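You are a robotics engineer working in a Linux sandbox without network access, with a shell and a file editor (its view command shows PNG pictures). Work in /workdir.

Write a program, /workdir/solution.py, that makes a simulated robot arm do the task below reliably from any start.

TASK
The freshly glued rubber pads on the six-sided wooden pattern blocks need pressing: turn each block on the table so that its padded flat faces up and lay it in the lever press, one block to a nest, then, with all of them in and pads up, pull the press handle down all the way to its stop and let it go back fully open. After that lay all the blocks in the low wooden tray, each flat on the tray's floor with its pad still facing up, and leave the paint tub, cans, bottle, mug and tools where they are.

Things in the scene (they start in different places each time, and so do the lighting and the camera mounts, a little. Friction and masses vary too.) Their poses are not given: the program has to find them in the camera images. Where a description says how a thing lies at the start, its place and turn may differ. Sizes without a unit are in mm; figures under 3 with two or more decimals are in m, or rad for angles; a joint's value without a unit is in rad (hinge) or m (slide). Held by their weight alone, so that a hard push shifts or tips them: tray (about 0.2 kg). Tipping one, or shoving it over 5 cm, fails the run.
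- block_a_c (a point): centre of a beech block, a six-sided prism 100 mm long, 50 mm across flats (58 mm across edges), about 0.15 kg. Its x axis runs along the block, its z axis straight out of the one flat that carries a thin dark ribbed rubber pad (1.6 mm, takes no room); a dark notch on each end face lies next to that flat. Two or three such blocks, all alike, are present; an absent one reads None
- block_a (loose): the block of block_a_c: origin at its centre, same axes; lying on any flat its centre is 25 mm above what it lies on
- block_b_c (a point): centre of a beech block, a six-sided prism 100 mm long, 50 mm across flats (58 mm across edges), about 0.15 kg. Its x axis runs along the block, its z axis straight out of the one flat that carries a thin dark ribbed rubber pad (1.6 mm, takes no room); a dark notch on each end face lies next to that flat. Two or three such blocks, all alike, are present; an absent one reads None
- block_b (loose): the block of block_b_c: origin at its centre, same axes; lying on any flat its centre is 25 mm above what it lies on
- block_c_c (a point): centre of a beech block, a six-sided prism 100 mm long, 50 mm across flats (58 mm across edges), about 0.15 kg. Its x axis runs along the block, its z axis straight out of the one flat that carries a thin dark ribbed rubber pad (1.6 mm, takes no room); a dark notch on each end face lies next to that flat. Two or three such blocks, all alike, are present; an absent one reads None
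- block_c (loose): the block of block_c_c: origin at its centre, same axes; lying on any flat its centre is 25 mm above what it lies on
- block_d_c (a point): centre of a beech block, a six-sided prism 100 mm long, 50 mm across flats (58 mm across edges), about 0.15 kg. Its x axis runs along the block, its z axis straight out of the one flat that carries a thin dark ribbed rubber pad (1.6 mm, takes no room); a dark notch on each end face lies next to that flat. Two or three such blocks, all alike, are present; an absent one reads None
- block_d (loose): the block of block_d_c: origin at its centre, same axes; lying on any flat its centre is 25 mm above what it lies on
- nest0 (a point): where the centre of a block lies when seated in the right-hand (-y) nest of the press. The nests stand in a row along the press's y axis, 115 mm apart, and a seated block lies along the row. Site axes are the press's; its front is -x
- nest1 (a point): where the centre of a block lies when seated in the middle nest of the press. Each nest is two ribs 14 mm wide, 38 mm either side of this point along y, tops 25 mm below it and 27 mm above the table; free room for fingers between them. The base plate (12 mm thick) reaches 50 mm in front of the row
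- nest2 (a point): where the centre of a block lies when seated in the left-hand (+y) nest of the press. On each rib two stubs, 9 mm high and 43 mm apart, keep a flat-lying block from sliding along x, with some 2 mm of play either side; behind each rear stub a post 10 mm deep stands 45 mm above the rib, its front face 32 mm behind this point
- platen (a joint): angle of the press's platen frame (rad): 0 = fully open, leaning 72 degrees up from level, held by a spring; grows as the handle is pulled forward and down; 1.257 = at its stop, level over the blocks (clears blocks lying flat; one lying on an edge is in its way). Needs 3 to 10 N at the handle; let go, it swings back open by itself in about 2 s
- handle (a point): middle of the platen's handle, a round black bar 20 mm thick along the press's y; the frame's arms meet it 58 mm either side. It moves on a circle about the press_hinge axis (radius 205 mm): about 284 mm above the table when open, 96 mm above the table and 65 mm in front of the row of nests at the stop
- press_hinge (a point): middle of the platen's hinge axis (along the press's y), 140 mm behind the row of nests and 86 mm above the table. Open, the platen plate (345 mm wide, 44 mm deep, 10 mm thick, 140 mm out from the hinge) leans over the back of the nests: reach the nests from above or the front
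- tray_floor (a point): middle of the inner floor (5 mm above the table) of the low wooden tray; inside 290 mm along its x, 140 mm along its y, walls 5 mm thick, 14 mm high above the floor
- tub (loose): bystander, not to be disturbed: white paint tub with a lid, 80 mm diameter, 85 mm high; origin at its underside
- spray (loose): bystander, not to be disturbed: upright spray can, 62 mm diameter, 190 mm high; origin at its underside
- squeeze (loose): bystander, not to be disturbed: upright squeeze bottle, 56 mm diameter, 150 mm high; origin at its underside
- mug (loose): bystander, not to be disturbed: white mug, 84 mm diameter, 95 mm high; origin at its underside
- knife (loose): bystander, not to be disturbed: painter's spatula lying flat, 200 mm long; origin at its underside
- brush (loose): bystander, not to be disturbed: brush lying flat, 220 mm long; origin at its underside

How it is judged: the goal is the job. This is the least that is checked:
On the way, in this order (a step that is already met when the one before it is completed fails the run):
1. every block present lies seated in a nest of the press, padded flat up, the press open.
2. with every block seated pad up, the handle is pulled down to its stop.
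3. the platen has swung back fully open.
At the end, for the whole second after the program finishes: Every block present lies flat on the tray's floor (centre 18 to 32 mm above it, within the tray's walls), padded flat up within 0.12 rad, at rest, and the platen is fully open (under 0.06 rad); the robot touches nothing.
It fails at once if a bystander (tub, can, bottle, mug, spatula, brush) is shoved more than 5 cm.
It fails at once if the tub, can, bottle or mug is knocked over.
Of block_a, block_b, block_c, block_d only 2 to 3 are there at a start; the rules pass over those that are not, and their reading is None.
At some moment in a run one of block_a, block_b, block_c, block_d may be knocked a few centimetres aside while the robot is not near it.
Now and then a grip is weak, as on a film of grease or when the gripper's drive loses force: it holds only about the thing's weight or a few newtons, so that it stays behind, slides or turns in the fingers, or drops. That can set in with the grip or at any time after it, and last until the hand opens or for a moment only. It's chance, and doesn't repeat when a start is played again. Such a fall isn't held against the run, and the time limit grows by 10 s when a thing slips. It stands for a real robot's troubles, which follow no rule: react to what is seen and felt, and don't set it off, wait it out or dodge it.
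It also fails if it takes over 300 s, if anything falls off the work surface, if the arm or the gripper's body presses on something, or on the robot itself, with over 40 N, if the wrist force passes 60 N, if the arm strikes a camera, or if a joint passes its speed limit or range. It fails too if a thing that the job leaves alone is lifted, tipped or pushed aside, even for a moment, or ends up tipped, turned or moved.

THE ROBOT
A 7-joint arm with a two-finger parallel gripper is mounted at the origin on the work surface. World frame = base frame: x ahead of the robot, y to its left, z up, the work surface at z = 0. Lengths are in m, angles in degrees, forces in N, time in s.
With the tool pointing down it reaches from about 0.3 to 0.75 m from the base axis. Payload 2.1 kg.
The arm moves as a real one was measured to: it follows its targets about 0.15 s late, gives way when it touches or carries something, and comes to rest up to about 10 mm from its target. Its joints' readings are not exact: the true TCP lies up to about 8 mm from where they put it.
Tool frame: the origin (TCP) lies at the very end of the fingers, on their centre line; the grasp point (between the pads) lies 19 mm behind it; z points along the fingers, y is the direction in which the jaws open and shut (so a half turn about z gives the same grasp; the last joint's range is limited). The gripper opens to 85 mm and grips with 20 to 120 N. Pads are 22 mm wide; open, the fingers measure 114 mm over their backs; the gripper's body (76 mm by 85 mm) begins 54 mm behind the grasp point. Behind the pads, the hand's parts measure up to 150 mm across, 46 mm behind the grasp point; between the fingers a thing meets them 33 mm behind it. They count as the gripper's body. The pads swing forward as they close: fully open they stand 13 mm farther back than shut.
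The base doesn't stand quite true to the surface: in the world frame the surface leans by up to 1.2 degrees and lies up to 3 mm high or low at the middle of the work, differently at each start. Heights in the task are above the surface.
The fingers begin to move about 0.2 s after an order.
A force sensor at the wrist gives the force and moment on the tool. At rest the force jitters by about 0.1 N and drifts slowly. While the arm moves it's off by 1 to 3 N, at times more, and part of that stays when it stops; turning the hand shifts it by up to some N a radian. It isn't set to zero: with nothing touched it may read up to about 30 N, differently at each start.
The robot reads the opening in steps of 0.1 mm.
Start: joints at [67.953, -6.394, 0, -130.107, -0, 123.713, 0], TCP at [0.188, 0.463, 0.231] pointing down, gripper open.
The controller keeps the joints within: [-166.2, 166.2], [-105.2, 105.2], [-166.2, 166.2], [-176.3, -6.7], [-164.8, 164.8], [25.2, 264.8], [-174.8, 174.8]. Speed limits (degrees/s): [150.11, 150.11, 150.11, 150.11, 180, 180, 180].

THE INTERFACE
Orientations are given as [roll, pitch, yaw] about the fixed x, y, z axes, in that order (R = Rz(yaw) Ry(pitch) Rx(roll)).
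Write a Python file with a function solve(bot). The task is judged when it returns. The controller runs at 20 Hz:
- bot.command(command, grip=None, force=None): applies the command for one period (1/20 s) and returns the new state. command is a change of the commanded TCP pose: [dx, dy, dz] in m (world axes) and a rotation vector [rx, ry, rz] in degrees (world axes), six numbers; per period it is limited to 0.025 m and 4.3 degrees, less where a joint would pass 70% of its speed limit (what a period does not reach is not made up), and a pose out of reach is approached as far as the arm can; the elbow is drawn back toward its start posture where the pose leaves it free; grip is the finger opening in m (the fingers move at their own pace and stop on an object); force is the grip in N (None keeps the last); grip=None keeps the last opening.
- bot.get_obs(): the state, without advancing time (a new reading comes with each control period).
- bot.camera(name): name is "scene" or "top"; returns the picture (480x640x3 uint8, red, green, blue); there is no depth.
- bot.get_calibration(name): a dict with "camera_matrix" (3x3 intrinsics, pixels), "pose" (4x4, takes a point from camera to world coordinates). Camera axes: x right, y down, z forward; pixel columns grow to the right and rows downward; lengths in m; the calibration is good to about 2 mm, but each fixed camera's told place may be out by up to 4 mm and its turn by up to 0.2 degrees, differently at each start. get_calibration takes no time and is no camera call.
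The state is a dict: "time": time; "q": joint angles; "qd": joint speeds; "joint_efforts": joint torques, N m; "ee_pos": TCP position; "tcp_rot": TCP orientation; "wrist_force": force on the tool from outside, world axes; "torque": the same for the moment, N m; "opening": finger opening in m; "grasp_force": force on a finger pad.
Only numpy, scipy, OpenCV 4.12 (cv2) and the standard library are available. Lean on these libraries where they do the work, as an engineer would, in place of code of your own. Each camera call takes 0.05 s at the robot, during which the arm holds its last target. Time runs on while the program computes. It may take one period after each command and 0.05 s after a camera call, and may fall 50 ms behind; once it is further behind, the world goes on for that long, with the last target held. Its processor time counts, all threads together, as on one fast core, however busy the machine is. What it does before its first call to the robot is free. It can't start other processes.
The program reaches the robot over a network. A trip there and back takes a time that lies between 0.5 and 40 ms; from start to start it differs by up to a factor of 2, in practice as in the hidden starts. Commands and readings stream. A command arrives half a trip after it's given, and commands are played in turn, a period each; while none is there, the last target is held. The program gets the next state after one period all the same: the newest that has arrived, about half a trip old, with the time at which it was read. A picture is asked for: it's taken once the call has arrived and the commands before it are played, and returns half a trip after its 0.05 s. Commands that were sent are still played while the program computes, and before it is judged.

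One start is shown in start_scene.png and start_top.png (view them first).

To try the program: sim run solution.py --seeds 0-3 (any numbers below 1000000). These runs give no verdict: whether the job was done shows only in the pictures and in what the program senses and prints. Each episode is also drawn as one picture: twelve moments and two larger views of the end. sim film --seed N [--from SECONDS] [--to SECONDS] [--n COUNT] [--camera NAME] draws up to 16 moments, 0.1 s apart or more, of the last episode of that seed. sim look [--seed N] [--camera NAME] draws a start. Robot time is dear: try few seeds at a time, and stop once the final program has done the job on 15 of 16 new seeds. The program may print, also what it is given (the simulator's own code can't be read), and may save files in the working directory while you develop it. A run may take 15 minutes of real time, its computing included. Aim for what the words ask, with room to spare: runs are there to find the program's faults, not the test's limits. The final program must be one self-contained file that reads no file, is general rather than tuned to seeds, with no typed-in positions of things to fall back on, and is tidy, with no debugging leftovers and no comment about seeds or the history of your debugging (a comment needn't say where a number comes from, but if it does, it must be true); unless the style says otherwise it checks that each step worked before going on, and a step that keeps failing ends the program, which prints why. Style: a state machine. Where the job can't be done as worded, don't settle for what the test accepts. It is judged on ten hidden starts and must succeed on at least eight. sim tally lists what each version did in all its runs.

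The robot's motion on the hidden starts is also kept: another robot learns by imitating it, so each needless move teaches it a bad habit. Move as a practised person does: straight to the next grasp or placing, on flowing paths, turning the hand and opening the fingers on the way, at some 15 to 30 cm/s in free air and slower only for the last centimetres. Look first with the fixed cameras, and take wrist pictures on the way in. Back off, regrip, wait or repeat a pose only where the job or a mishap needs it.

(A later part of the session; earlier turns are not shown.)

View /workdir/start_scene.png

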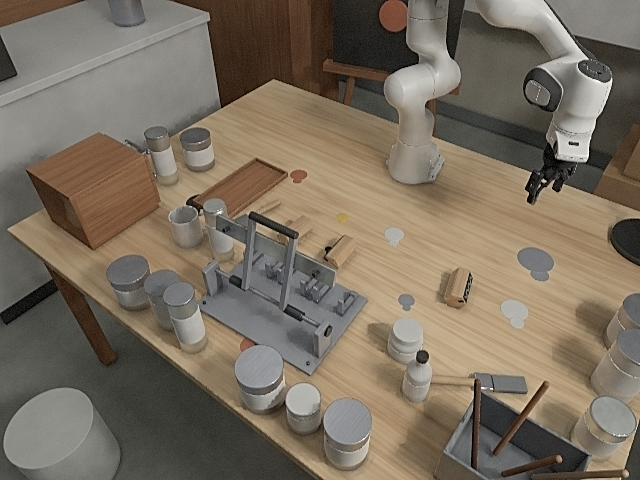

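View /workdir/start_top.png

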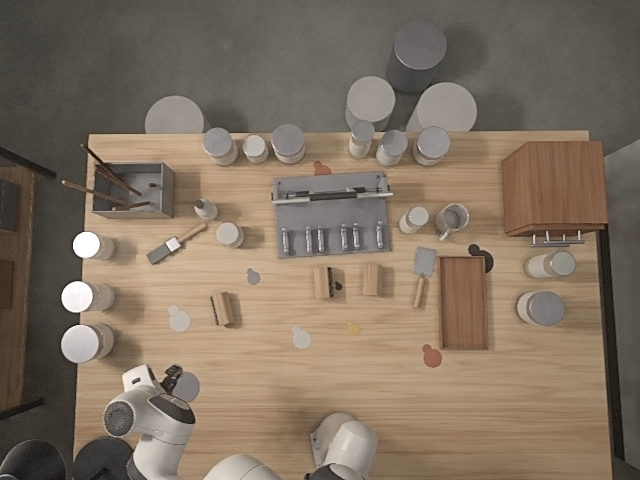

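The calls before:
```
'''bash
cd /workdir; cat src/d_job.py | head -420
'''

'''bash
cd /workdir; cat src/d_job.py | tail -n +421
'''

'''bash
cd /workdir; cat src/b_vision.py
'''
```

```text


# ---------------------------------------------------------------- the job

SEEN, PAD_SEEN = 0.48, 0.4
WIDE, NARROW = 0.080, 0.068
SQUEEZE = 50
STAND_OFF = 0.06


def raised(pose, height):
    return pose + pose_at(height * UP)


def backed(pose, distance):
    """The hand's pose drawn back along the fingers."""
    return np.r_[to_world(pose, distance * UP), pose[3:]]


def withdrawn(pose, distance=STAND_OFF):
    """The hand drawn back, and righted on the way if it leans toward the robot's base."""
    return backed(pose, distance) * [1, 1, 1, 0.25 if inward_lean(pose) > 0.35 else 1, 1, 1]


def effort(first, second):
    return np.linalg.norm((first - second) * POSE_SCALE, axis=-1)


@dataclass(eq=False)
class Block:
    """A block's pose, whose roll is the pad's angle from straight up, and how well it was last seen."""
    pose: np.ndarray
    score: float

    @property
    def level(self):
        return abs(self.pose[4]) < 0.06 and abs(wrap(self.pose[3], SIXTH)) < 0.15

    @property
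    def pad_up(self):
        return self.level and abs(self.pose[3]) < LEAN

    def read_pad(self, views, expected=True):
        """Set the roll from the pad or notch. Where both are hidden, keep to what is expected or take the middle guess."""
        evidence = block_evidence(views, self.pose[None])[0]
        likely = np.flatnonzero(evidence > evidence.max() - 0.04)
        if not (expected and 0 in likely):
            rolls = wrap(self.pose[3] + likely * SIXTH)
            self.pose[3] = min(rolls, key=lambda roll: np.abs(wrap(rolls - roll)).sum() + 0.1 * abs(roll))


@dataclass
class Grip:
    """A way of holding a block: the hand's pose and opening, and the pad's angle and block's place in the hand."""
    block: Block
    pose: np.ndarray
    opening: float
    pad: float
    offset: np.ndarray

    @property
    def on_flats(self):
        return round(self.pad / LEAN) % 2 == 1

    def hand_for(self, position, yaw, lean):
        return pose_at(to_world(pose_at(position, yaw, lean), -self.offset), yaw, lean)

    def block_at(self, hand):
        return np.r_[to_world(hand, self.offset), wrap(hand[3] + self.pad), hand[4:]]


class Job:
    """The state machine. Each state is a method that checks its own result and returns the next state."""

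    def __init__(self, bot):
        self.bot = bot
        self.blocks, self.screens = [], []
        self.grip = None
        self.way_out = None
        self.pressed = False
        self.mishaps = Counter()

    def run(self):
        state = self.survey()
        while state:
            print(f"{self.arm.state['time']:6.2f} {state.__name__} q={self.arm.state['q'].round()} trim={(self.arm.trim*1e3).round()}") #DBG
            if self.arm.state["time"] > 290:
                raise Failure("time is up")
            try:
                state = state()
            except Mishap as mishap:
                print(f"{self.arm.state['time']:.1f} s, {state.__name__}: {mishap}")
                self.mishaps[state.__name__] += 1
                if self.mishaps[state.__name__] > 5:
                    raise Failure(f"{state.__name__} keeps failing: {mishap}") from mishap
                state = self.recover

    # ------------------------------------------------------------ states

    def survey(self):
        """Find everything with the fixed cameras before moving."""
        images = [self.bot.camera(name) for name in CAMERAS]
        told = [self.bot.get_calibration(name) for name in CAMERAS]
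        self.cameras, table = register([Camera(np.array(entry["camera_matrix"]), np.array(entry["pose"])[:3, :3],
                                               np.array(entry["pose"])[:3, 3]) for entry in told], images)
        self.arm = Arm(self.bot, table)
        PICS.append((self.arm.state,self.arm.pose,images)) #DBG
        views = [View(camera, image) for camera, image in zip(self.cameras, images)]
        for view in views:
            self.hide_arm(view)
        self.press, self.tray = find_press(views), find_tray(views)
        tools = find_tools(views[0], self.press)
        low, high = press_parts(self.press)
        self.screens = high + find_cans(views, self.press, tools)
        self.fixed = low + tools + tray_walls(self.tray) + self.screens
        self.supports = low + tools + tray_walls(self.tray) + [Box(self.tray, [0, 0, 0], [*TRAY_HALF, TRAY_FLOOR])]
        self.nests = to_world(self.press, grid([0], span(NEST_PITCH, NEST_PITCH), [NEST_HEIGHT]))
        for view, screen in product(views, self.screens):
            view.hide(screen.corners)
        self.first_views = views
        found = find_table_blocks(views, self.supports + self.screens, 0.006)
        print([round(float(f[0]),2) for f in found],'press',self.press.round(3),'tray',self.tray.round(3)) #DBG
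        self.blocks = [Block(pose, score) for (score, pose), least in zip(found, (0.35, 0.35, 0.45)) if score > least]
        if len(self.blocks) < 2:
            raise Failure("fewer than two blocks are in sight")
        for block in self.blocks:
            block.read_pad(views, expected=False)
            print('   block',block.pose[:3].round(3),np.degrees(block.pose[3:]).round()) #DBG
        return self.choose

    def choose(self):
        """Settle on the next block and how to hold it, or go on when all are where they belong."""
        waiting = [block for block in self.blocks if not self.in_place(block)]
        if not waiting:
            return self.finish if self.pressed else self.take_handle
        options = [option for block in waiting for option in self.grips(block)]
        if not options:
            raise Mishap("no block can be gripped without touching something else")
        self.grip = min(options, key=lambda option: option[0])[1]
        print('    grip',self.grip.pose[:3].round(3),np.degrees(self.grip.pose[3:]).round(),self.grip.opening,'pad',round(np.degrees(self.grip.pad)),'cost',round(min(o[0] for o in options),2)) #DBG
        return self.pick if self.around(self.grip.pose) else self.reach

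    def reach(self):
        """Bring the open hand up to the block, and see that the block is still there."""
        grip = self.grip
        self.travel([(backed(grip.pose, STAND_OFF), FAST)], grip.opening)
        before = grip.block.pose.copy()
        self.track(self.look())
        change = grip.block.pose - before
        if np.linalg.norm(change[:3]) > 0.008 or np.abs(wrap(change[3:])).max() > 0.15:
            return self.choose
        return self.pick

    def pick(self):
        """Lower the fingers round the block, down to a touch where it lies on a floor, and close them."""
        arm, grip = self.arm, self.grip
        on_floor = grip.block.level and grip.block.pose[2] < APOTHEM + TRAY_FLOOR + 0.003 and grip.on_flats
        if arm.pose[2] > grip.pose[2] + 0.02:
            legs = [(backed(grip.pose, 0.012), NEAR)]
        else:
            arm.jaws = grip.opening
            legs = [(raised(np.r_[grip.pose[:3], (grip.pose + arm.pose)[3:] / 2], 0.012), FAST), (backed(grip.pose, 0.008), FAST)]
        end = raised(grip.pose, -0.02) if on_floor else grip.pose
        touched = arm.move(legs + [(grip.pose, CREEP), (end, CREEP)], arm.feel(grip.pose[2] + 0.05, grip.pose))
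        self.way_out = backed(grip.pose, STAND_OFF)
        if touched:
            arm.ease()
        if arm.pose[2] > grip.pose[2] + 0.012 or (on_floor and not touched):
            raise Mishap("the fingers did not get down round the block")
        if on_floor:
            height = grip.block.pose[2] - APOTHEM + fingertip_drop(arm.reading, arm.opening)
            arm.error.learn(arm.reading, UP, height - arm.reading[2])
            arm.target[2] += 0.003
        print('    before close',((arm.pose-grip.pose)*[1e3,1e3,1e3,57,57,57]).round(1)) #DBG
        width = arm.close(SQUEEZE)
        print('    closed',width,arm.state['grasp_force'],((arm.pose-grip.pose)*[1e3,1e3,1e3,57,57,57]).round(1)) #DBG
        if not self.holding():
            raise Mishap(f"the jaws closed to {width * 1000:.0f} mm instead of on a block")
        grip.offset[2] = (grip.block.pose[2] - arm.pose[2]) / np.cos(grip.pose[3])
        if not grip.block.level or abs(grip.pad) > 1.5 * LEAN or not self.held_as_gripped():
            return self.turn
        if self.pressed:
            return self.stow
        return self.seat if grip.on_flats else self.turn

    def turn(self):
        """Put the block down on the table, its pad as far up as this grip allows, with room for the next grip."""
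        grip = self.grip
        lean = min((-LEAN, 0, LEAN), key=lambda lean: 10 * abs(wrap(grip.pad + lean, SIXTH)) + abs(wrap(grip.pad + lean)))
        goal = self.free_spot(lean)
        self.lower(self.carry_legs([(raised(goal, 0.016), FAST)]), goal, 0.03)
        return self.let_go(APOTHEM, WIDE)

    def seat(self):
        """Carry the block pad up to a free nest, line it up by sight and lower it in."""
        arm, grip = self.arm, self.grip
        others = [block_box(block.pose) for block in self.blocks if block is not grip.block]
        free = self.nests[clearance(self.nests, others) > HALF_LENGTH + 0.004]
        if not len(free):
            raise Mishap("no nest is free")
        nest = min(free, key=lambda place: np.linalg.norm(place - arm.pose[:3]))
        lean = -np.sign(grip.pad) * LEAN
        yaw = self.press[5] - np.sign(lean) * np.pi / 2
        over = nest + axes_of(self.press) @ [-0.005, 0, 0.038]
        self.carry(self.carry_legs([(grip.hand_for(over, yaw, lean), FAST)]))
        self.sight_held_block()
        if abs(grip.offset[0]) > 0.015:
            raise Mishap("the block is held too far from its middle for the fingers to pass between the ribs")
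        self.lower([], grip.hand_for(nest, yaw, lean), 0.008)
        return self.let_go(NEST_HEIGHT, NARROW)

    def take_handle(self):
        """With every block seen seated, grip the handle."""
        hand = self.handle_pose(HANDLE_OPEN)
        self.travel([(backed(hand, 0.045), FAST)], 0.05)
        self.track(self.look())
        if not all(self.in_place(block) for block in self.blocks):
            return self.choose
        self.arm.move([(hand, NEAR)])
        self.way_out = backed(hand, STAND_OFF)
        width = self.arm.close(SQUEEZE)
        print('    handle',width,((self.arm.pose-hand)*[1e3,1e3,1e3,57,57,57]).round(1)) #DBG
        if not self.holding_handle():
            raise Mishap(f"the jaws closed to {width * 1000:.0f} mm instead of on the handle")
        return self.pull

    def pull(self):
        """Take the handle round its arc until the stop is felt and the platen is seen level."""
        arm, loads = self.arm, []
        stop = self.handle_pose(HANDLE_SHUT)

        def stopped():
            if not self.holding_handle():
                raise Mishap("the handle slipped out of the fingers")
            loads.append(arm.force[2])
            return arm.pose[2] < stop[2] + 0.015 and loads[-1] - np.median(loads[-30:]) > 9

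        arm.feedback = 0.4
        felt = arm.move(self.arc(HANDLE_OPEN, HANDLE_SHUT + 0.04) + [(raised(stop, -0.03), CREEP)], stopped)
        arm.feedback = 0
        angle = self.platen()
        print('    stop',felt,((arm.pose-stop)*[1e3,1e3,1e3,57,57,57]).round(1),np.round(loads[::4],1),arm.opening) #DBG
        arm.ease()
        if not felt or angle < PLATEN_TRAVEL - 0.03:
            raise Mishap(f"the stop was not reached (the platen came down {angle:.2f} rad)")
        return self.let_open

    def let_open(self):
        """Let the spring take the handle back up, and see the platen fully open."""
        self.return_handle()
        self.pressed = True
        self.watch_platen()
        return self.choose

    def stow(self):
        """Lay the block across the tray, as far from the robot as there is room."""
        grip = self.grip
        lean = -grip.pad
        yaw = self.tray[5] + np.pi / 2 * np.sign(grip.pad or self.arm.pose[5] - self.tray[5])
        steps = np.r_[0.09, 0, -0.005, -0.01, -0.09, -0.095, span(0.09, 0.01)]
        places = to_world(self.tray, grid(steps, [0], [TRAY_FLOOR + APOTHEM]))
        goals = np.array([grip.hand_for(place, yaw, lean) for place in places])
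        room = np.minimum(hand_clearance(goals, hand_balls(NARROW, True), self.solids(grip.block)), 0.004)
        if room.max() < 0:
            raise Mishap("there is no room in the tray")
        goal = goals[room.argmax()]
        self.lower(self.carry_legs([(raised(goal, 0.04), FAST)]), goal, 0.030)
        return self.let_go(TRAY_FLOOR + APOTHEM, NARROW)

    def finish(self):
        """Draw the hand back and check the result."""
        if self.way_out is not None:
            self.arm.move([(backed(self.way_out, 0.04), FAST)])
            self.way_out = None
        self.track(self.look())
        if not all(self.in_place(block) for block in self.blocks):
            return self.choose
        self.watch_platen()
        print(f"Done: {len(self.blocks)} blocks pressed and lying pad up in the tray.")
        return None

    def recover(self):
        """After a mishap: put down what is still held, or else back off and see where the blocks are."""
        arm = self.arm
        arm.ease()
        if self.holding():
            return self.turn
        if self.holding_handle():
            self.return_handle()
        if arm.jaws == 0:
            arm.open(NARROW)
        if self.way_out is not None:
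            arm.move([(withdrawn(arm.pose, STAND_OFF + 0.02), FAST)])
            self.way_out = None
        if not self.find_again():
            self.stand_aside()
            if not self.find_again():
                raise Mishap("a block is nowhere to be seen")
        self.watch_platen()
        return self.choose

    # ------------------------------------------------------------ seeing

    def hide_arm(self, view):
        links = [(*to_local(self.arm.table, rod[:2]), rod[2]) for rod in arm_rods(self.arm.joints)]
        hand = placed_rods(self.arm.pose, gripper_rods(self.arm.opening) + WRIST_RODS)
        draw_rods(view.clear, view.camera, links + hand, 0, 0.003)

    def look(self, count=2, mask_press=True):
        """Fresh views, top first, with the arm masked out. The scene view also corrects the hand's place."""
        arm, views = self.arm, []
        arm.tick()
        images = [self.bot.camera(name) for name in CAMERAS[:count]]
        arm.tick()
        for name, camera, image in zip(CAMERAS, self.cameras, images):
            view = View(camera, image)
            for screen in self.screens if mask_press else []:
                view.hide(screen.corners)
            if name == "scene" and mask_press:
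                error = arm.error.at(arm.reading)
                for direction, distance in sight_gripper(view, arm.reading + error, arm.opening):
                    arm.error.learn(arm.reading, direction, direction @ error[:3] + distance)
            self.hide_arm(view)
            views.append(view)
        PICS.append((arm.state,arm.pose,images)) #DBG
        return views

    def follow(self, block, views):
        """Update a block from the views. False if its place is in sight but it is not there or close by."""
        pose = block.pose
        if block.pad_up and abs(pose[2] - NEST_HEIGHT) < 0.005:
            if views[0].at(views[0].clear, to_world(pose, PAD_SIDES.points)).mean() < 0.2:
                return block.score > 0
            seated, score = fit_pad_up(views[0], pose, 0.009, 0.0075)
            print(f'      seated {self.blocks.index(block)} {score:.2f} press={(to_local(self.press,seated[:3])*1e3).round(1)} yaw {np.degrees(wrap(seated[5]-self.press[5]-np.pi/2,np.pi)):.1f}') #DBG
            if score > PAD_SEEN:
                block.pose = seated
            return score > PAD_SEEN
        sight = sum(BLOCK_OUTLINE.contrast(view, pose[None, :3], axes_of(pose)[None])[1].sum() for view in views)
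        if sight < 8:
            print(f'      follow {self.blocks.index(block)} unseen {sight:.1f}') #DBG
            return block.score > 0
        pose, score = polish(partial(block_score, views), pose, [0.0025, 0.0025, 0, 0, 0, 0.04], 3)
        s0=score #DBG
        if score < max(block.score - 0.12, SEEN + 0.07) and block.level:
            moved, better = fit_level_block(views, pose, 0.032, 0.045, 0.32)
            if better > max(score + 0.06, SEEN + 0.07):
                pose, score = moved, better
        print(f'      follow {self.blocks.index(block)} sight {sight:.0f} {block.score:.2f}>{s0:.2f}>{score:.2f} d={((pose-block.pose)*[1e3,1e3,1e3,57,57,57])[[0,1,5]].round(1)} k={block_evidence(views,pose[None])[0].argmax()} press={(to_local(self.press,pose[:3])*1e3).round(1)}') #DBG
        if score < (min(SEEN, block.score - 0.08) if block.score else SEEN + 0.07):
            return False
        block.pose, block.score = pose, score
        block.read_pad(views)
        return True

    def track(self, views):
        for block in self.blocks:
            if not self.follow(block, views):
                block.score = 0
                raise Mishap("a block is not where it was")

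    def find_again(self):
        """Search the table, press and tray for the blocks that are lost. True if all are accounted for."""
        views = self.look()
        lost = [block for block in self.blocks if not (block.score and self.follow(block, views))]
        if lost:
            others = [block_box(block.pose) for block in self.blocks if block not in lost]
            found = find_table_blocks(views, self.supports + self.screens + others, -0.004)
            if sum(score > 0.65 for score, _ in found) < len(lost):
                found += find_raised_blocks(views, self.first_views[0], self.supports, others)
            print('    found',[(round(float(s),2),p[:3].round(3),np.degrees(p[3:]).round()) for s,p in found]) #DBG
            for score, pose in sorted(found, key=lambda item: -item[0]):
                if lost and score > SEEN and clearance(pose[None, :3], others)[0] > 0.01:
                    block = lost.pop()
                    block.pose, block.score = pose, score
                    block.read_pad(views, expected=False)
                    others.append(block_box(pose))
        for block in lost:
            block.score = 0
        return not lost

    def sight_held_block(self):
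        """Find the held block in the top view: along it that shows how it is held, across it where the hand is."""
        arm, grip = self.arm, self.grip
        top, = self.look(1)
        expected = grip.block_at(arm.pose)
        seen, score = fit_pad_up(top, expected, 0.024, 0.0175)
        along, across, _ = to_local(pose_at(expected[:3], expected[5]), seen[:3])
        print(f'    held {score:.2f} along {along*1e3:.1f} across {across*1e3:.1f} yaw {np.degrees(seen[5]-expected[5]):.1f}') #DBG
        if score < PAD_SEEN:
            raise Mishap("the block in the hand is not seen pad up")
        grip.offset[0] += along
        sideways = axes_of(pose_at(np.zeros(3), expected[5]))[:, 1]
        arm.error.learn(arm.reading, sideways, sideways @ arm.error.at(arm.reading)[:3] + across)

    def platen(self):
        angle = platen_angle(self.look(mask_press=False), self.press)
        print('    platen',round(angle,3)) #DBG
        return angle

    def watch_platen(self):
        for _ in range(12):
            if self.platen() < 0.04:
                return
        raise Mishap("the platen is not fully open")

    def holding(self):
        return self.arm.jaws == 0 and 0.045 < self.arm.opening < 0.062

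    def holding_handle(self):
        return self.arm.jaws == 0 and 0.014 < self.arm.opening < 0.028 and self.arm.pose[2] > 0.06

    def held_as_gripped(self):
        """Whether the jaws' width fits the grip: across flats or across edges."""
        return self.grip.on_flats == (self.arm.opening < 0.053)

    def in_place(self, block):
        """Whether the block lies pad up in a nest or, after the pressing, in the tray."""
        if self.pressed:
            corners = to_local(self.tray, to_world(block.pose, BLOCK_CORNERS))
```

```text
            base = corners[corners[:, 2] < TRAY_FLOOR + 0.005]
            return block.pad_up and len(base) == 4 and (np.abs(base[:, :2]) < TRAY_HALF + 0.002).all()
        offsets = np.abs((self.nests - block.pose[:3]) @ axes_of(self.press))
        skew = abs(wrap(block.pose[5] - self.press[5] - np.pi / 2, np.pi))
        return block.pad_up and skew < 0.09 and (offsets < [0.005, 0.009, 0.005]).all(1).any()

    # ------------------------------------------------------------ planning

    def around(self, pose):
        """Whether the fingers are already on either side of the block that a grip at this pose would take."""
        return np.linalg.norm((pose - self.arm.pose)[[0, 1, 2, 5]] * [1, 1, 0.6, 0.05]) < 0.015

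    def solids(self, without=None):
        return self.fixed + [block_box(block.pose) for block in self.blocks if block is not without]

    def grips(self, block):
        """(cost, grip) for each way of gripping the block that leaves room for the hand."""
        here, solids = self.arm.pose, self.solids(block)
        for half_turns in range(-2, 3):
            roll, pitch = block.pose[3:5] * (-1) ** half_turns
            if block.level:
                roll, pitch = round(roll / SIXTH) * SIXTH, 0
            for step in range(-6, 6):
                pad, on_flats = step * LEAN, step % 2 == 1
                lean = wrap(roll - pad)
                offset = np.zeros(3) if on_flats else 0.010 * UP
                pose = backed(pose_at(block.pose[:3], block.pose[5] + half_turns * np.pi, lean, pitch), -offset[2])
                if abs(lean) > LEAN + 0.02 or not within_reach(pose):
                    continue
                approach = np.linspace(pose, backed(pose, STAND_OFF), 4)
                further_grips = (abs(step) - 1) / 2 if on_flats else max(abs(step) / 2, 1) + 0.3
                if self.pressed and step == 0:
                    further_grips = -0.7
                extra_grips = further_grips - max(abs(roll) / SIXTH - 1, 0)
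                for opening in (WIDE, NARROW):
                    room = hand_clearance(approach, hand_balls(opening), solids).min()
                    if room > 0:
                        cost = effort(pose, here) + 0.3 * (not self.around(pose)) + 1.2 * extra_grips + 250 * max(0.010 - room, 0) + 10 * (WIDE - opening)
                        cost += 0.6 * max(abs(pose[5]) - np.pi / 2, 0)
                        yield cost, Grip(block, pose, opening, pad, offset)
                    if room > 0.010:
                        break

    def free_spot(self, lean):
        """The hand's pose for putting the held block down where the hand can lean either way, at least detour."""
        grip, here = self.grip, self.arm.pose
        spots = pose_at([*here[:2], APOTHEM]) + shifts(span(0.3, 0.015), span(0.45, 0.015))
        bearing = np.arctan2(spots[:, 1], spots[:, 0])
        spots[:, 5] = np.clip(here[5], bearing - 0.5, bearing + 0.5)
        scene = self.first_views[1]
        ends = spots[:, None, :3] + grid([HALF_LENGTH], [-0.02, 0.02], [-0.02, 0.01])
        cost = (effort(spots[:, [0, 1, 2, 4, 4, 5]], here[[0, 1, 2, 4, 4, 5]])
                + 0.3 * cdist(spots[:, :3], self.nests).min(1) + 2 * np.maximum(np.hypot(*spots.T[:2]) - 0.63, 0)
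                + 0.06 * (1 - scene.at(scene.clear, ends).min(1)))
        solids = self.solids(grip.block) + [Box(self.tray, [0, 0, 0], [*TRAY_HALF, TRAY_RIM])]
        spots = spots[np.argsort(cost)]
        for batch in np.split(spots, range(20, len(spots), 60)):
            for side in (-LEAN, LEAN):
                batch[:, 3] = side
                batch = batch[hand_clearance(batch, hand_balls(WIDE, True), solids) > 0.014] if len(batch) else batch
            for spot in batch:
                if all(within_reach(pose_at(spot[:3], spot[5], side)) for side in (-LEAN, LEAN)):
                    return grip.hand_for(spot[:3], spot[5], lean)
        raise Failure("there is no free place on the table to turn a block")

    def handle_pose(self, elevation):
        """The hand's pose on the handle, turned so that the lump on the wrist faces away from the platen."""
        lean = np.interp(elevation, [HANDLE_SHUT, HANDLE_OPEN], [0.22, 0.05])
        bar = pose_at(to_world(self.press, handle_point(elevation)), self.press[5] - np.pi / 2, lean)
        depth = np.interp(elevation, [HANDLE_SHUT, HANDLE_OPEN], [0.021, 0.015])  # the bar rolls along the pads
        return backed(bar, GRIP_DEPTH - depth)

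    def arc(self, start, end):
        return [(self.handle_pose(elevation), 0.2) for elevation in np.linspace(start, end, 12)[1:]]

    def route(self, way_out, legs, balls, solids):
        """The legs preceded by the shortest way to them, over or in front of what stands between."""
        start, entry = self.arm.pose, legs[0][0]
        first = start if way_out is None else way_out
        direct = [start] if way_out is None else [start, way_out]
        upright = (first + 0.7 * (entry - first)) * [1, 1, 1, 0, 1, 1]
        routes = [np.array([*direct, entry]), np.array([*direct, raised(upright, 0.02), entry])]
        for lift, inward, shares in product((0.02, 0.045, 0.07, 0.1, 0.14, 0.2), (0, 0.05, 0.1), ((0.15, 0.8), (0.02, 0.98))):
            between = first + np.outer(shares, entry - first)
            between[:, 2] = np.maximum(between[:, 2], min(first[2], entry[2]) + lift)
            between[:, :2] *= 1 - inward / np.linalg.norm(between[:, :2], axis=1, keepdims=True)
            between[:, 3] *= 0.5
            routes.append(np.array([*direct, *between, entry]))
        best, best_room = None, -np.inf
        for waypoints in sorted(routes, key=lambda way: np.linalg.norm(np.diff(way[:, :3], axis=0), axis=1).sum()):
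            poses = rounded(waypoints)[0]
            poses = np.r_[poses[:-1:8], poses[-1:]]
            room = hand_clearance(poses, balls, solids)
            wanted = np.min([room[end] - 0.003 + 0.4 * np.linalg.norm((poses - poses[end])[:, :2], axis=1) for end in (0, -1)], 0)
            spare = (room - np.minimum(wanted, 0.018)).min()
            if spare > best_room and strains_joints(joint_path(self.arm.joints, poses)[0]):
                spare = min(spare, 0) - 0.008
            if spare > best_room:
                best, best_room = waypoints, spare
            if spare >= 0:
                break
        print('    route',best[:,:3].round(3).tolist(),round(best_room,4)) #DBG
        return [(pose, FAST) for pose in best[1:-1]] + legs

    # ------------------------------------------------------------ moving

    def travel(self, legs, opening):
        """Take the empty hand along the legs, setting the jaws once it is out of where it was."""
        arm, start = self.arm, self.arm.reading[:3]

        def set_jaws():
            if np.linalg.norm(arm.reading[:3] - start) > 0.04:
                arm.jaws = opening
        arm.move(self.route(self.way_out, legs, hand_balls(max(opening, arm.jaws)), self.solids()), set_jaws)
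        arm.jaws, self.way_out = opening, None

    def return_handle(self):
        arm = self.arm
        reach = to_local(self.press, arm.pose[:3]) - HINGE
        arm.feedback = 0.4
        arm.move(self.arc(np.arctan2(reach[2], -reach[0]), HANDLE_OPEN - 0.02))
        arm.open(0.045)
        self.way_out = backed(arm.pose, STAND_OFF)

    def stand_aside(self):
        """Swing the upright hand away from where a lost block last was, to clear the cameras' view."""
        here = self.arm.pose
        last = min(self.blocks, key=lambda block: block.score).pose
        bearing, now = np.arctan2(last[1], last[0]), np.arctan2(here[1], here[0])
        bearing += -0.8 * np.sign(now - bearing) if abs(now - bearing) > 0.6 else (0.8 if bearing < 0.2 else -0.8)
        yaw = np.clip(here[5], bearing - 1.6, bearing + 1.6)
        self.travel([(pose_at([0.4 * np.cos(bearing), 0.4 * np.sin(bearing), 0.2], yaw), FAST)], WIDE)

    def carry_legs(self, legs):
        here = self.arm.pose
        lift = 0.016 if np.linalg.norm((legs[0][0] - here)[:3]) < 0.05 else 0.035
        way_out = raised(here, lift)
        if cdist([here[:3]], self.nests).min() < 0.03:
            way_out = here + pose_at(axes_of(self.press) @ [-0.008, 0, 0.06])
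        return self.route(way_out, legs, hand_balls(2 * APOTHEM, True), self.solids(self.grip.block))

    def carry(self, legs, until=lambda: False):
        def watch():
            if not self.holding():
                self.grip.block.score = 0
                raise Mishap("the block slipped out of the fingers")
            self.grip.block.pose = self.grip.block_at(self.arm.pose)
            return until()
        return self.arm.move(legs, watch)

    def lower(self, legs, goal, tolerance):
        """Carry the block along the legs and down until it is felt to rest, at the height of the goal."""
        arm = self.arm
        descent = [(raised(goal, 0.009), NEAR), (raised(goal, -0.02), CREEP)]
        touched = self.carry(legs + descent, arm.feel(goal[2] + 0.03, goal))
        arm.ease()
        print('    lowered',touched,((arm.pose-goal)*[1e3,1e3,1e3,57,57,57]).round(1),arm.opening) #DBG
        if not touched or arm.pose[2] - goal[2] > tolerance:
            raise Mishap("the block did not come to rest at the height it should")

    def let_go(self, height, opening):
        """Open the jaws and see how the block lies."""
        block = self.grip.block
        block.pose[2:5] = height, wrap(round(block.pose[3] / SIXTH) * SIXTH), 0
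        self.arm.open(opening)
        self.way_out = withdrawn(self.arm.pose)
        block.score = SEEN
        self.track(self.look())
        return self.choose


def solve(bot):
    k=int(abs(bot.get_calibration('top')['pose'][0][3])*1e9)%1000000;print('KEY',k) #DBG
    try:
        job=Job(bot);job.run() #DBG
        #KEEP Job(bot).run()
    except Failure as failure:
        print(f"Stopped: {failure}")
    finally: #DBG
        import pickle #DBG
        pickle.dump((np.array(LOG),[(a,b,[cv2.imencode('.png',i)[1] for i in c]) for a,b,c in PICS[:50]],[(c.matrix,c.axes,c.position) for c in job.cameras],job.arm.table,job.press,job.tray,0),open(f'/workdir/data/r_{k}.pkl','wb')) #DBG
```

```text

class View:
    """One picture, with the maps that models are matched against and a mask of what is hidden."""

    def __init__(self, camera, image):
        self.camera, self.image = camera, image
        colour = image.astype(np.float32)
        self.light = cv2.log(cv2.cvtColor(colour, cv2.COLOR_RGB2GRAY) + 20)
        red, green, blue = cv2.split(cv2.GaussianBlur(colour, (5, 5), 1.0))
        scale = 1 / (red + 15)
        self.warmth, self.redness = (red - blue) * scale, (red - green) * scale
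        features = cv2.merge([self.light, 2 * self.warmth, 4 * self.redness])
        self.slopes = [cv2.Sobel(features, -1, dx, 1 - dx, scale=1 / 8) for dx in (1, 0)]
        self.steepness = cv2.sqrt(cv2.transform(self.slopes[0] ** 2 + self.slopes[1] ** 2, np.ones((1, 3))))
        self.table_warmth = np.percentile(camera.plan_view(self.warmth)[::4, ::4], 65)
        self.clear = np.ones(image.shape[:2], np.float32)

    def hide(self, corners):
        outline = cv2.convexHull(np.round(self.camera.project(corners)).astype(np.int32))
        cv2.fillConvexPoly(self.clear, outline, 0)

    def at(self, layer, points):
        return sample(layer, self.camera.project(points))


def sample(layer, pixels):
    where = pixels.reshape(len(pixels), -1, 2).astype(np.float32)
    return cv2.remap(layer, where, None, cv2.INTER_LINEAR).reshape(pixels.shape[:-1] + layer.shape[2:])


class Outline:
    """Straight edges of a thing, each given as (start, end, normal of one side, of the other, pieces)."""

    def __init__(self, edges):
        cuts = [np.linspace(start, end, pieces + 1) for start, end, _, _, pieces in edges]
        self.ends = np.concatenate([np.stack([cut[:-1], cut[1:]], 1) for cut in cuts])
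        self.normals = np.array([edge[2:4] for edge in edges for _ in range(edge[4])], float)

    def contrast(self, view, positions, axes):
        """For each pose and piece of edge: the contrast across it (0 to 1) and how well it is in sight."""
        count, back = len(positions), axes.transpose(0, 2, 1)
        ends = view.camera.project(self.ends.reshape(-1, 3) @ back + positions[:, None])
        ends = ends.reshape(count, -1, 2, 2).astype(np.float32)
        along = ends[:, :, 1] - ends[:, :, 0]
        pixels = ends[:, None, :, 0] + along[:, None] * np.linspace(0.1, 0.9, 5, dtype=np.float32)[:, None, None]
        du, dv, busy = (sample(layer, pixels).mean(1) for layer in (*view.slopes, view.steepness))
        length = np.hypot(along[..., 0], along[..., 1]) + 1e-6
        across = np.linalg.norm(du * along[..., 1:] - dv * along[..., :1], axis=-1) / length
        contrast = across / (across + 0.05) * (across / (busy + 1e-4)) ** 2
        eye = ((view.camera.position - positions)[:, None] @ axes)[:, 0]
        eye /= np.linalg.norm(eye, axis=1, keepdims=True)
        facing = (eye @ self.normals.reshape(-1, 3).T).reshape(count, -1, 2).max(-1)
        return contrast, np.clip(facing * 4 - 0.2, 0, 1) * sample(view.clear, pixels).min(1)

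    def score(self, views, poses):
        axes = axes_of(poses)
        contrast, weight = np.concatenate([self.contrast(view, poses[:, :3], axes) for view in views], -1)
        return ((contrast * weight).sum(1) + 0.4) / (weight.sum(1) + 2)


class Border:
    """Pairs of points on either side of the edges of a level rectangle, to match a step of known sign."""

    def __init__(self, x_range, y_range, z, gap, spacing, sides=(0, 1)):
        points, normals = [], []
        for axis, (end, outward) in product(sides, ((0, -1), (1, 1))):
            low, high = (y_range, x_range)[axis]
            lines = [[(x_range, y_range)[axis][end]], (low + high) / 2 + span((high - low) / 2 - spacing, spacing)]
            points.append(grid(*lines[::1 - 2 * axis], [z]))
            normals.append(np.tile(np.eye(3)[axis] * outward, (len(points[-1]), 1)))
        self.points = np.concatenate([np.concatenate(points) + side * gap * np.concatenate(normals) for side in (-1, 1)])

    def step(self, view, layer, poses, full):
        """How much the layer rises outward, as a share of the full step, over the pairs that are in sight."""
        pixels = view.camera.project(self.points @ axes_of(poses).transpose(0, 2, 1) + poses[:, None, :3])
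        inside, outside = np.split(sample(layer, pixels), 2, axis=1)
        clear = np.minimum(*np.split(sample(view.clear, pixels), 2, axis=1))
        return (np.tanh((outside - inside) / full) * clear).sum(1) / (clear.sum(1) + 1)


def shifts(x=(0,), y=(0,), z=(0,), roll=(0,), pitch=(0,), yaw=(0,)):
    return grid(x, y, z, roll, pitch, yaw)


def best_of(score, poses):
    scores = score(poses)
    return poses[scores.argmax()], scores.max()


def polish(score, pose, steps, rounds=4):
    """Pattern search with shrinking steps; a step of zero fixes that part of the pose."""
    pattern = shifts(*[(0, -step, step) if step else (0,) for step in steps])
    for level in range(rounds):
        pose, value = best_of(score, pose + pattern * 0.6 ** level)
    return pose, value


def rectangle(x_range, y_range, z, pieces):
    (x0, x1), (y0, y1) = x_range, y_range
    return ([([x0, y, z], [x1, y, z], UP, UP, pieces[0]) for y in y_range]
            + [([x, y0, z], [x, y1, z], UP, UP, pieces[1]) for x in x_range])


def fit_rectangle(masks, size):
    """Pose of the patch, in any of the plan-view masks, that is most like a rectangle of the given (x, y) size."""
    inset, found = 0.3 * min(size), []
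    for mask in masks:
        depth = cv2.distanceTransform(ndimage.binary_fill_holes(mask).astype(np.uint8), cv2.DIST_L2, 5)
        cores = (depth > inset / MAP_CELL).astype(np.uint8)
        for contour in cv2.findContours(cores.T.copy(), cv2.RETR_EXTERNAL, cv2.CHAIN_APPROX_NONE)[0]:
            if contour.min() == 0 or (contour + 1 == MAP_SHAPE).any():
                continue
            centre, sides, angle = cv2.minAreaRect(contour)
            for turn in (0, 1):
                misfit = np.abs(np.roll(sides, turn) * MAP_CELL + 2 * inset - size).max()
                found.append((misfit, pose_at(np.r_[cell_to_place(centre), 0], wrap(np.radians(angle + 90 * turn), np.pi))))
    misfit, pose = min(found, key=lambda item: item[0], default=(np.inf, None))
    return pose if misfit < 0.04 else None


# ---------------------------------------------------------------- press, tray and bystanders

GREY = 0.15
PLACES = grid(*(origin + np.arange(0, size, 2) * MAP_CELL for origin, size in zip(MAP_ORIGIN, MAP_SHAPE)), [0])
BASE_X, BASE_HALF_WIDTH, BASE_TOP = (-0.050, 0.215), 0.1825, 0.012
RIBS_Y = [nest * NEST_PITCH + side * 0.038 for nest in (-1, 0, 1) for side in (-1, 1)]


def handle_point(elevation):
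    """The handle's middle in the frame of the press, whose origin lies on the table under the middle nest."""
    return HINGE + HANDLE_RADIUS * np.array([-np.cos(elevation), 0, np.sin(elevation)])


def find_press(views):
    top = views[0]
    warmth = top.camera.plan_view(top.warmth, BASE_TOP)
    size = np.array([BASE_X[1] - BASE_X[0], 2 * BASE_HALF_WIDTH])
    pose = fit_rectangle([warmth < level for level in (0.10, 0.13, 0.16)], size)
    if pose is None:
        raise Failure("the press is not in sight")
    pose[:3] = to_world(pose, [-np.mean(BASE_X), 0, 0])
    bar = handle_point(HANDLE_OPEN)
    base = Border(BASE_X, (-BASE_HALF_WIDTH, BASE_HALF_WIDTH), BASE_TOP, 0.005, 0.008)
    handle = Border(bar[0] + np.array([-0.01, 0.01]), (-0.05, 0.05), bar[2], 0.003, 0.005, sides=[0])

    def score(poses):
        return base.step(top, top.warmth, poses, 0.3) + 0.3 * handle.step(top, top.light, poses, 1.0)
    pose, _ = best_of(score, pose + shifts(span(0.009, 0.003), span(0.009, 0.003), yaw=span(0.04, 0.02)))
    return polish(score, pose, [0.002, 0.002, 0, 0, 0, 0.01], 6)[0]


def press_parts(press):
    """Boxes round the open press: (the low parts, the parts that stand in the scene camera's way)."""
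    low = [Box(press, [np.mean(BASE_X), 0, 0.006], [np.ptp(BASE_X) / 2, BASE_HALF_WIDTH, 0.006])]
    for y in RIBS_Y:
        low += [Box(press, [0.004, y, 0.018], [0.038, 0.007, 0.018]), Box(press, [0.037, y, 0.036], [0.005, 0.007, 0.036])]
    frame = pose_at(to_world(press, HINGE), press[5], pitch=PLATEN_TRAVEL)
    high = [Box(frame, [-0.140, 0, 0], [0.025, 0.176, 0.008]), Box(frame, [-0.205, 0, 0.010], [0.012, 0.070, 0.012]),
            Box(frame, [0, 0, 0], [0.012, BASE_HALF_WIDTH, 0.012])]
    for side in (-1, 1):
        high += [Box(frame, [-0.1, side * 0.058, 0.010], [0.105, 0.010, 0.011]),
                 Box(press, [HINGE[0], side * 0.172, 0.052], [0.025, 0.010, 0.052])]
    return low, high


def box_edges(centre, half, axis, pieces):
    """The four edges of a box that run along one of its axes."""
    along, first, second = np.roll(np.eye(3), -axis, 0)
    return [(*(centre + (a * first + b * second + end * along) * half for end in (-1, 1)), a * first, b * second, pieces)
            for a, b in product((-1, 1), repeat=2)]


PLATEN = Outline([edge for axis, pieces in ((0, 2), (1, 14))
                  for edge in box_edges([-0.140, 0, 0], [0.022, 0.1725, 0.005], axis, pieces)])


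def platen_angle(views, press):
    """The platen's angle from fully open, by the edges of its plate."""
    frames = pose_at(to_world(press, HINGE), press[5]) + shifts(pitch=np.arange(-0.1, PLATEN_TRAVEL + 0.1, 0.004))
    return PLATEN_TRAVEL - best_of(partial(PLATEN.score, views), frames)[0][4]


def find_tray(views):
    top = views[0]
    outer = TRAY_HALF + 0.005
    redness = top.camera.plan_view(top.redness, TRAY_RIM)
    pose = fit_rectangle([redness > np.median(redness) + step for step in (0.025, 0.04, 0.06, 0.09)], 2 * outer)
    if pose is None:
        raise Failure("the tray is not in sight")
    score = partial(Outline(rectangle((-outer[0], outer[0]), (-outer[1], outer[1]), TRAY_RIM, (8, 4))).score, views)
    pose, _ = best_of(score, pose + shifts(span(0.006, 0.002), span(0.006, 0.002), yaw=span(0.03, 0.015)))
    return polish(score, pose, [0.001, 0.001, 0, 0, 0, 0.008], 2)[0]


def tray_walls(tray):
    x, y = TRAY_HALF + 0.0025
    return [Box(tray, [dx * x, dy * y, TRAY_RIM / 2], [abs(dy) * x + 0.0025, abs(dx) * y + 0.0025, TRAY_RIM / 2])
            for dx, dy in ((1, 0), (-1, 0), (0, 1), (0, -1))]


def find_tools(top, press):
    """Boxes round the spatula and the brush, each a grey head on a wooden handle."""
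    grey = cv2.erode(top.camera.plan_view((top.warmth < GREY + 0.03) * top.clear).astype(np.uint8), np.ones((5, 5)))
    places = cell_to_place(np.argwhere(grey[::2, ::2]) * 2)
    places = np.c_[places, np.zeros(len(places))]
    places = places[(press_parts(press)[0][0].distance(places) > 0.015) & (np.linalg.norm(places, axis=1) < 0.88)]
    starts = (np.c_[places, np.zeros_like(places)][:, None] + shifts(yaw=np.arange(36) * np.pi / 18)).reshape(-1, 6)
    boxes = []
    for (half_x, half_y, thickness), length in (((0.041, 0.031, 0.002), 0.200), ((0.052, 0.019, 0.014), 0.220)):
        tail = length - half_x
        head = grid(np.linspace(-1, 1, 4) * (half_x - 0.007), [0.007 - half_y, half_y - 0.007], [thickness])
        wood = np.r_[grid([half_x + 0.02, half_x + 0.05], [0], [0.01]), [[-half_x - 0.01, 0, 0]],
                     grid([-0.02, 0.02], [-half_y - 0.01, half_y + 0.01], [0])]
        outline = Outline(rectangle((-half_x, half_x), (-half_y, half_y), thickness, (3, 1))
                          + rectangle((half_x + 0.012, tail), (-0.009, 0.009), 0.009, (3, 1)))

        def colours(poses):
            warm = top.at(top.warmth, np.r_[head, wood] @ axes_of(poses).transpose(0, 2, 1) + poses[:, None, :3])
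            warm = np.clip(warm, 0.12, 0.22) / 0.1
            return warm[:, len(head):].mean(1) - warm[:, :len(head)].mean(1)

        def score(poses):
            return outline.score([top], poses) + 0.5 * colours(poses)

        rough = np.concatenate([colours(part) for part in np.array_split(starts, len(starts) // 20000 + 1)])
        pose, _ = best_of(score, starts[np.argsort(-rough)[:1500]])
        pose, value = polish(score, pose, [0.003, 0.003, 0, 0, 0, 0.06])
        find_tools.dbg.append(value) #DBG
        if value > 0.6:
            boxes += [Box(pose, [0, 0, 0], [half_x, half_y, thickness + 0.006]),
                      Box(pose, [(half_x + tail) / 2, 0, 0], [(tail - half_x) / 2, 0.010, 0.020])]
    return boxes
find_tools.dbg=[] #DBG


def find_cans(views, press, tools):
    """Cylinders round the pale upright things: what is grey in both views from the table upward."""
    top, scene = views
    places = PLACES
    for box in [press_parts(press)[0][0], *tools]:
        places = places[box.distance(places) > 0.025]
    places = places[top.at(top.warmth, places + 0.06 * UP) < GREY + 0.03]
    ring = np.array([[np.cos(angle), np.sin(angle), 0] for angle in np.arange(12) * np.pi / 6])
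    found = []
    for radius, shoulder, height in ((0.031, 0.190, 0.190), (0.041, 0.088, 0.095), (0.028, 0.100, 0.150)):
        inside = np.concatenate([ring * (radius - 0.005) + z * UP for z in np.linspace(0.03, shoulder - 0.004, 5)])
        fill = np.min([np.clip((view.table_warmth - 0.025 - view.at(view.warmth, places[:, None] + inside)) / 0.05, 0, 1)
                       .mean(1) for view in views], 0)
        left = fill > 0.9
        for can in found:
            left &= np.linalg.norm((places - can.centre)[:, :2], axis=1) > can.half[0] + radius - 0.01
        while left.any():
            best = np.argmax(fill * left)
            gaps = np.linalg.norm(places - places[best], axis=1)
            found.append(Can(places[left & (gaps < 0.025) & (fill > fill[best] - 0.02), :2].mean(0), radius, height))
            left &= gaps > 2 * radius
    return found


# ---------------------------------------------------------------- blocks

FLATS = np.array([[0, -np.sin(k * SIXTH), np.cos(k * SIXTH)] for k in range(6)])
CORNERS = (FLATS + np.roll(FLATS, 1, 0)) * CORNER / np.sqrt(3)
ALONG = np.array([1.0, 0.0, 0.0])
ENDS = np.array([-ALONG, ALONG])
BLOCK_CORNERS = (CORNERS + ENDS[:, None] * HALF_LENGTH).reshape(-1, 3)
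BLOCK_OUTLINE = Outline(
    [(*(CORNERS[k] + ENDS * HALF_LENGTH), FLATS[k], FLATS[k - 1], 2) for k in range(6)]
    + [(*(CORNERS[[k - 1, k]] + end * HALF_LENGTH), FLATS[k - 1], end, 1) for k in range(6) for end in ENDS])
FLAT_POINTS = FLATS[:, None] * APOTHEM + span(0.036, 0.009)[:, None] * ALONG
NOTCH_POINTS = ENDS[:, None] * HALF_LENGTH + FLATS * 0.017


def block_evidence(views, poses):
    """For each pose, and each of its six flats taken as the padded one, how well the pictures agree."""
    axes, positions = axes_of(poses), poses[:, :3]
    flats, notches = ((points.reshape(-1, 3) @ axes.transpose(0, 2, 1) + positions[:, None])
                      .reshape(len(poses), *points.shape) for points in (FLAT_POINTS, NOTCH_POINTS))
    faces, total, marks = 0, 0.3, 0
    for view in views:
        eye = ((view.camera.position - positions)[:, None] @ axes)[:, 0]
        eye /= np.linalg.norm(eye, axis=1, keepdims=True)
        pixels = view.camera.project(flats)
        light, warmth, clear = (sample(layer, pixels) for layer in (view.light, view.warmth, view.clear))
        share = clear / (clear.sum(-1, keepdims=True) + 1e-3)
        weight = np.clip(eye @ FLATS.T * 3 - 0.3, 0, 1) * clear.mean(-1)
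        shade = (light * share).sum(-1)
        darkness = np.where(weight > 0.1, shade, 0).max(1, keepdims=True) - shade
        ripple = (np.abs(np.diff(light)) * share[..., 1:] * clear[..., :-1]).sum(-1)
        tint = (np.clip((warmth - view.table_warmth) / 0.04, -3, 1) * share).sum(-1)
        wood = 0.6 * tint + 0.6 - 1.5 * ripple / (ripple + 0.06) - np.clip((darkness - 0.5) * 4, 0, 1)
        pad = np.minimum(np.clip((darkness - 0.35) * 4, -1.5, 1), np.clip((ripple - 0.04) * 25, -1, 1))
        faces = faces + (wood * weight).sum(1, keepdims=True) + (pad - wood) * weight
        total = total + weight.sum(1, keepdims=True)

        pixels = view.camera.project(notches)
        light, clear = sample(view.light, pixels), sample(view.clear, pixels)
        end_shade = (light * clear).sum(-1, keepdims=True) / (clear.sum(-1, keepdims=True) + 1e-3)
        facing = np.clip(eye @ ENDS.T * 5 - 0.5, 0, 1)[..., None]
        marks = marks + (np.clip((end_shade - light - 0.2) * 3, -0.6, 1) * clear * facing).sum(1)
    return BLOCK_OUTLINE.score(views, poses)[:, None] + 0.25 * faces / total + 0.1 * marks


def block_score(views, poses):
    return block_evidence(views, poses).max(1)


def poses_round(guess, along, across, turns):
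    offsets = shifts(along, across, yaw=turns)
    offsets[:, :3] = to_world(pose_at(np.zeros(3), guess[5]), offsets[:, :3])
    return guess + offsets


def fit_level_block(views, guess, along=0.012, across=0.012, turn=0.16):
    """The best pose of a block lying on a flat within the given reach of the guess, and its score."""
    poses = poses_round(guess, span(along, 0.004), span(across, 0.003), span(turn, 0.08))
    return refine_block(views, poses, [0.002, 0.002, 0, 0, 0, 0.04])


PAD_SIDES = Border((-0.045, 0.045), (-0.011, 0.011), APOTHEM + 0.001, 0.003, 0.004, sides=[1])
PAD_ENDS = Border((-0.045, 0.045), (-0.011, 0.011), APOTHEM + 0.001, 0.0025, 0.003, sides=[0])
BLOCK_SIDES = Border((-HALF_LENGTH, HALF_LENGTH), (-CORNER, CORNER), 0, 0.004, 0.004, sides=[1])
BLOCK_ENDS = Border((-HALF_LENGTH, HALF_LENGTH), (-CORNER, CORNER), 0.012, 0.004, 0.003, sides=[0])


def fit_pad_up(top, guess, along, across):
    """Fit a partly hidden pad-up block over the press by its dark pad and by its wood against the grey."""
    def score(poses):
        return (0.45 * PAD_SIDES.step(top, top.light, poses, 0.8) + 0.15 * PAD_ENDS.step(top, top.light, poses, 0.8)
                + 0.2 * BLOCK_SIDES.step(top, top.warmth, poses, -0.2) + 0.2 * BLOCK_ENDS.step(top, top.warmth, poses, -0.2))
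    pose, _ = best_of(score, poses_round(guess, span(along, 0.003), span(across, 0.0025), [0]))
    return polish(score, pose, [0.0015, 0.0015, 0, 0, 0, 0.02], 3)


def refine_block(views, poses, steps):
    score = partial(block_score, views)
    if len(poses) > 150:
        rough = [BLOCK_OUTLINE.score(views, part) for part in np.array_split(poses, len(poses) // 1000 + 1)]
        poses = poses[np.argsort(-np.concatenate(rough))[:100 + len(poses) // 20]]
    return polish(score, best_of(score, poses)[0], steps, 3)


def block_hints(top, allowed, count):
    """Level poses at which the top view shows a bundle of parallel edges closed off at both ends."""
    maps = cv2.merge([top.light, 2 * top.warmth, 4 * top.redness])
    plan = top.camera.plan_view(maps, 0.04)
    along_x, along_y = (cv2.Sobel(plan, -1, dx, 1 - dx, scale=1 / 8) for dx in (0, 1))
    clear = top.camera.plan_view(top.clear, 0.04)
    xx, xy, yy = ((a * b).sum(-1) * clear for a, b in ((along_x, along_x), (along_x, along_y), (along_y, along_y)))
    cosine, sine = (cv2.pyrDown(part / (xx + yy + 0.03 ** 2)) for part in (yy - xx, -2 * xy))
    cells = grid(span(0.06, 2 * MAP_CELL), span(0.06, 2 * MAP_CELL), [0])
    yaws, responses = np.arange(-6, 6) * np.pi / 12, []
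    for yaw in yaws:
        length, width = np.abs(to_local(pose_at([0, 0, 0], yaw), cells)[:, :2]).T.reshape(2, 21, 21)
        body, ends = (length < 0.044) & (width < 0.031), (abs(length - 0.05) < 0.004) & (width < 0.026)
        crosswise = cv2.addWeighted(cosine, np.cos(2 * yaw), sine, np.sin(2 * yaw), 0)
        sides, tips = (cv2.filter2D(crosswise, -1, (part / part.sum()).astype(np.float32)) for part in (body, ends))
        responses.append(np.maximum(sides, 0) * np.maximum(0.1 - tips, 0))
    response = np.max(responses, 0) * allowed.reshape(sine.shape)
    peaks = np.argwhere((response == cv2.dilate(response, np.ones((7, 7)))) & (response > 0.03))
    peaks = sorted(map(tuple, peaks), key=lambda peak: -response[peak])[:count]
    block_hints.dbg=[response[p] for p in peaks] #DBG
    return [pose_at(np.r_[cell_to_place(2 * np.array(peak)), APOTHEM], yaws[np.argmax([r[peak] for r in responses])])
            for peak in peaks]


def find_table_blocks(views, solids, gap):
    """(score, pose) of what may be blocks lying on the table clear of the solids, best first."""
    radius = np.linalg.norm(PLACES, axis=1)
    allowed = (radius > 0.25) & (radius < 0.75)
    allowed[allowed] = clearance(PLACES[allowed], solids) > 0.012
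    body = grid(span(0.048, 0.016), span(0.028, 0.014), [-0.018])
    fits = [fit_level_block(views, hint, 0.016, 0.042, 0.24) for hint in block_hints(views[0], allowed, 7)]
    # The table's grain, which runs along y, resembles a block lying that way, so such a fit counts for less.
    fits = [(pose, score - 0.1 * np.sin(pose[5]) ** 8) for pose, score in fits]
    found = []
    for pose, score in sorted(fits, key=lambda fit: -fit[1]):
        if clearance(to_world(pose, body), solids + [block_box(other) for _, other in found]).min() > gap:
            found.append((score, pose))
    return found


def block_box(pose):
    return Box(pose, [0, 0, 0], [HALF_LENGTH, CORNER, APOTHEM])


class Relief:
    """Heights of the low things that a dropped block may come to rest on."""

    CELL = 0.001
    SKIN = (np.r_[CORNERS, FLATS * APOTHEM][:, None] + span(0.048, 0.012)[:, None] * ALONG).reshape(-1, 3)

    def __init__(self, solids):
        self.heights = np.zeros(np.round(np.array(MAP_SHAPE[::-1]) * MAP_CELL / self.CELL).astype(int), np.float32)
        for corners in sorted((solid.corners for solid in solids), key=lambda points: points[:, 2].max()):
            outline = cv2.convexHull(np.round((corners[:, :2] - MAP_ORIGIN) / self.CELL).astype(np.int32))
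            cv2.fillConvexPoly(self.heights, outline, corners[:, 2].max())
        self.heights = cv2.erode(self.heights, np.ones((3, 3)))

    def rest(self, poses, pitches):
        """The poses lowered on to the relief, each at the pitch that lets it lie lowest."""
        tried = np.repeat(poses[None], len(pitches), 0)
        for trial, pitch in zip(tried, pitches):
            trial[:, 4] = pitch
            skin = self.SKIN @ axes_of(trial).transpose(0, 2, 1)
            ground = sample(self.heights, (skin[..., :2] + trial[:, None, :2] - MAP_ORIGIN) / self.CELL)
            trial[:, 2] = (ground - skin[..., 2]).max(1)
        return tried[tried[..., 2].argmin(0), np.arange(len(poses))]


def find_raised_blocks(views, empty, supports, others):
    """(score, pose) of what may be blocks lying anyhow on the supports, where the top view has changed."""
    top, relief = views[0], Relief(supports + others)
    shade = top.light - empty.light
    change = np.abs(shade - cv2.GaussianBlur(shade, (0, 0), 4)) + 4 * np.abs(top.redness - empty.redness)
    change = top.camera.plan_view(np.minimum(change, 0.3) * top.clear * empty.clear, 0.045)[::2, ::2]
    change = cv2.GaussianBlur(change * (clearance(PLACES + 0.04 * UP, others) > 0.008).reshape(change.shape), (0, 0), 4)
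    change = change.ravel() * (clearance(PLACES, supports) < 0.04)

    def resting_score(poses):
        return block_score(views, relief.rest(poses, span(0.56, 0.07)))

    found = []
    while change.max() > 0.07 and len(found) < 3:
        middle = PLACES[change.argmax()]
        change[np.linalg.norm(PLACES - middle, axis=1) < 0.06] = 0
        poses = pose_at(middle) + shifts(span(0.02, 0.004), span(0.02, 0.004), roll=np.arange(3) * SIXTH / 3,
                                         yaw=np.arange(-12, 12) * np.pi / 24)
        rough = np.concatenate([block_score([top], relief.rest(part, [0])) for part in np.array_split(poses, 8)])
        pose, _ = best_of(resting_score, poses[np.argsort(-rough)[:100]])
        pose, score = polish(resting_score, pose, [0.002, 0.002, 0, 0.15, 0, 0.06])
        found.append((score, relief.rest(pose[None], span(0.56, 0.035))[0]))
    return found
```

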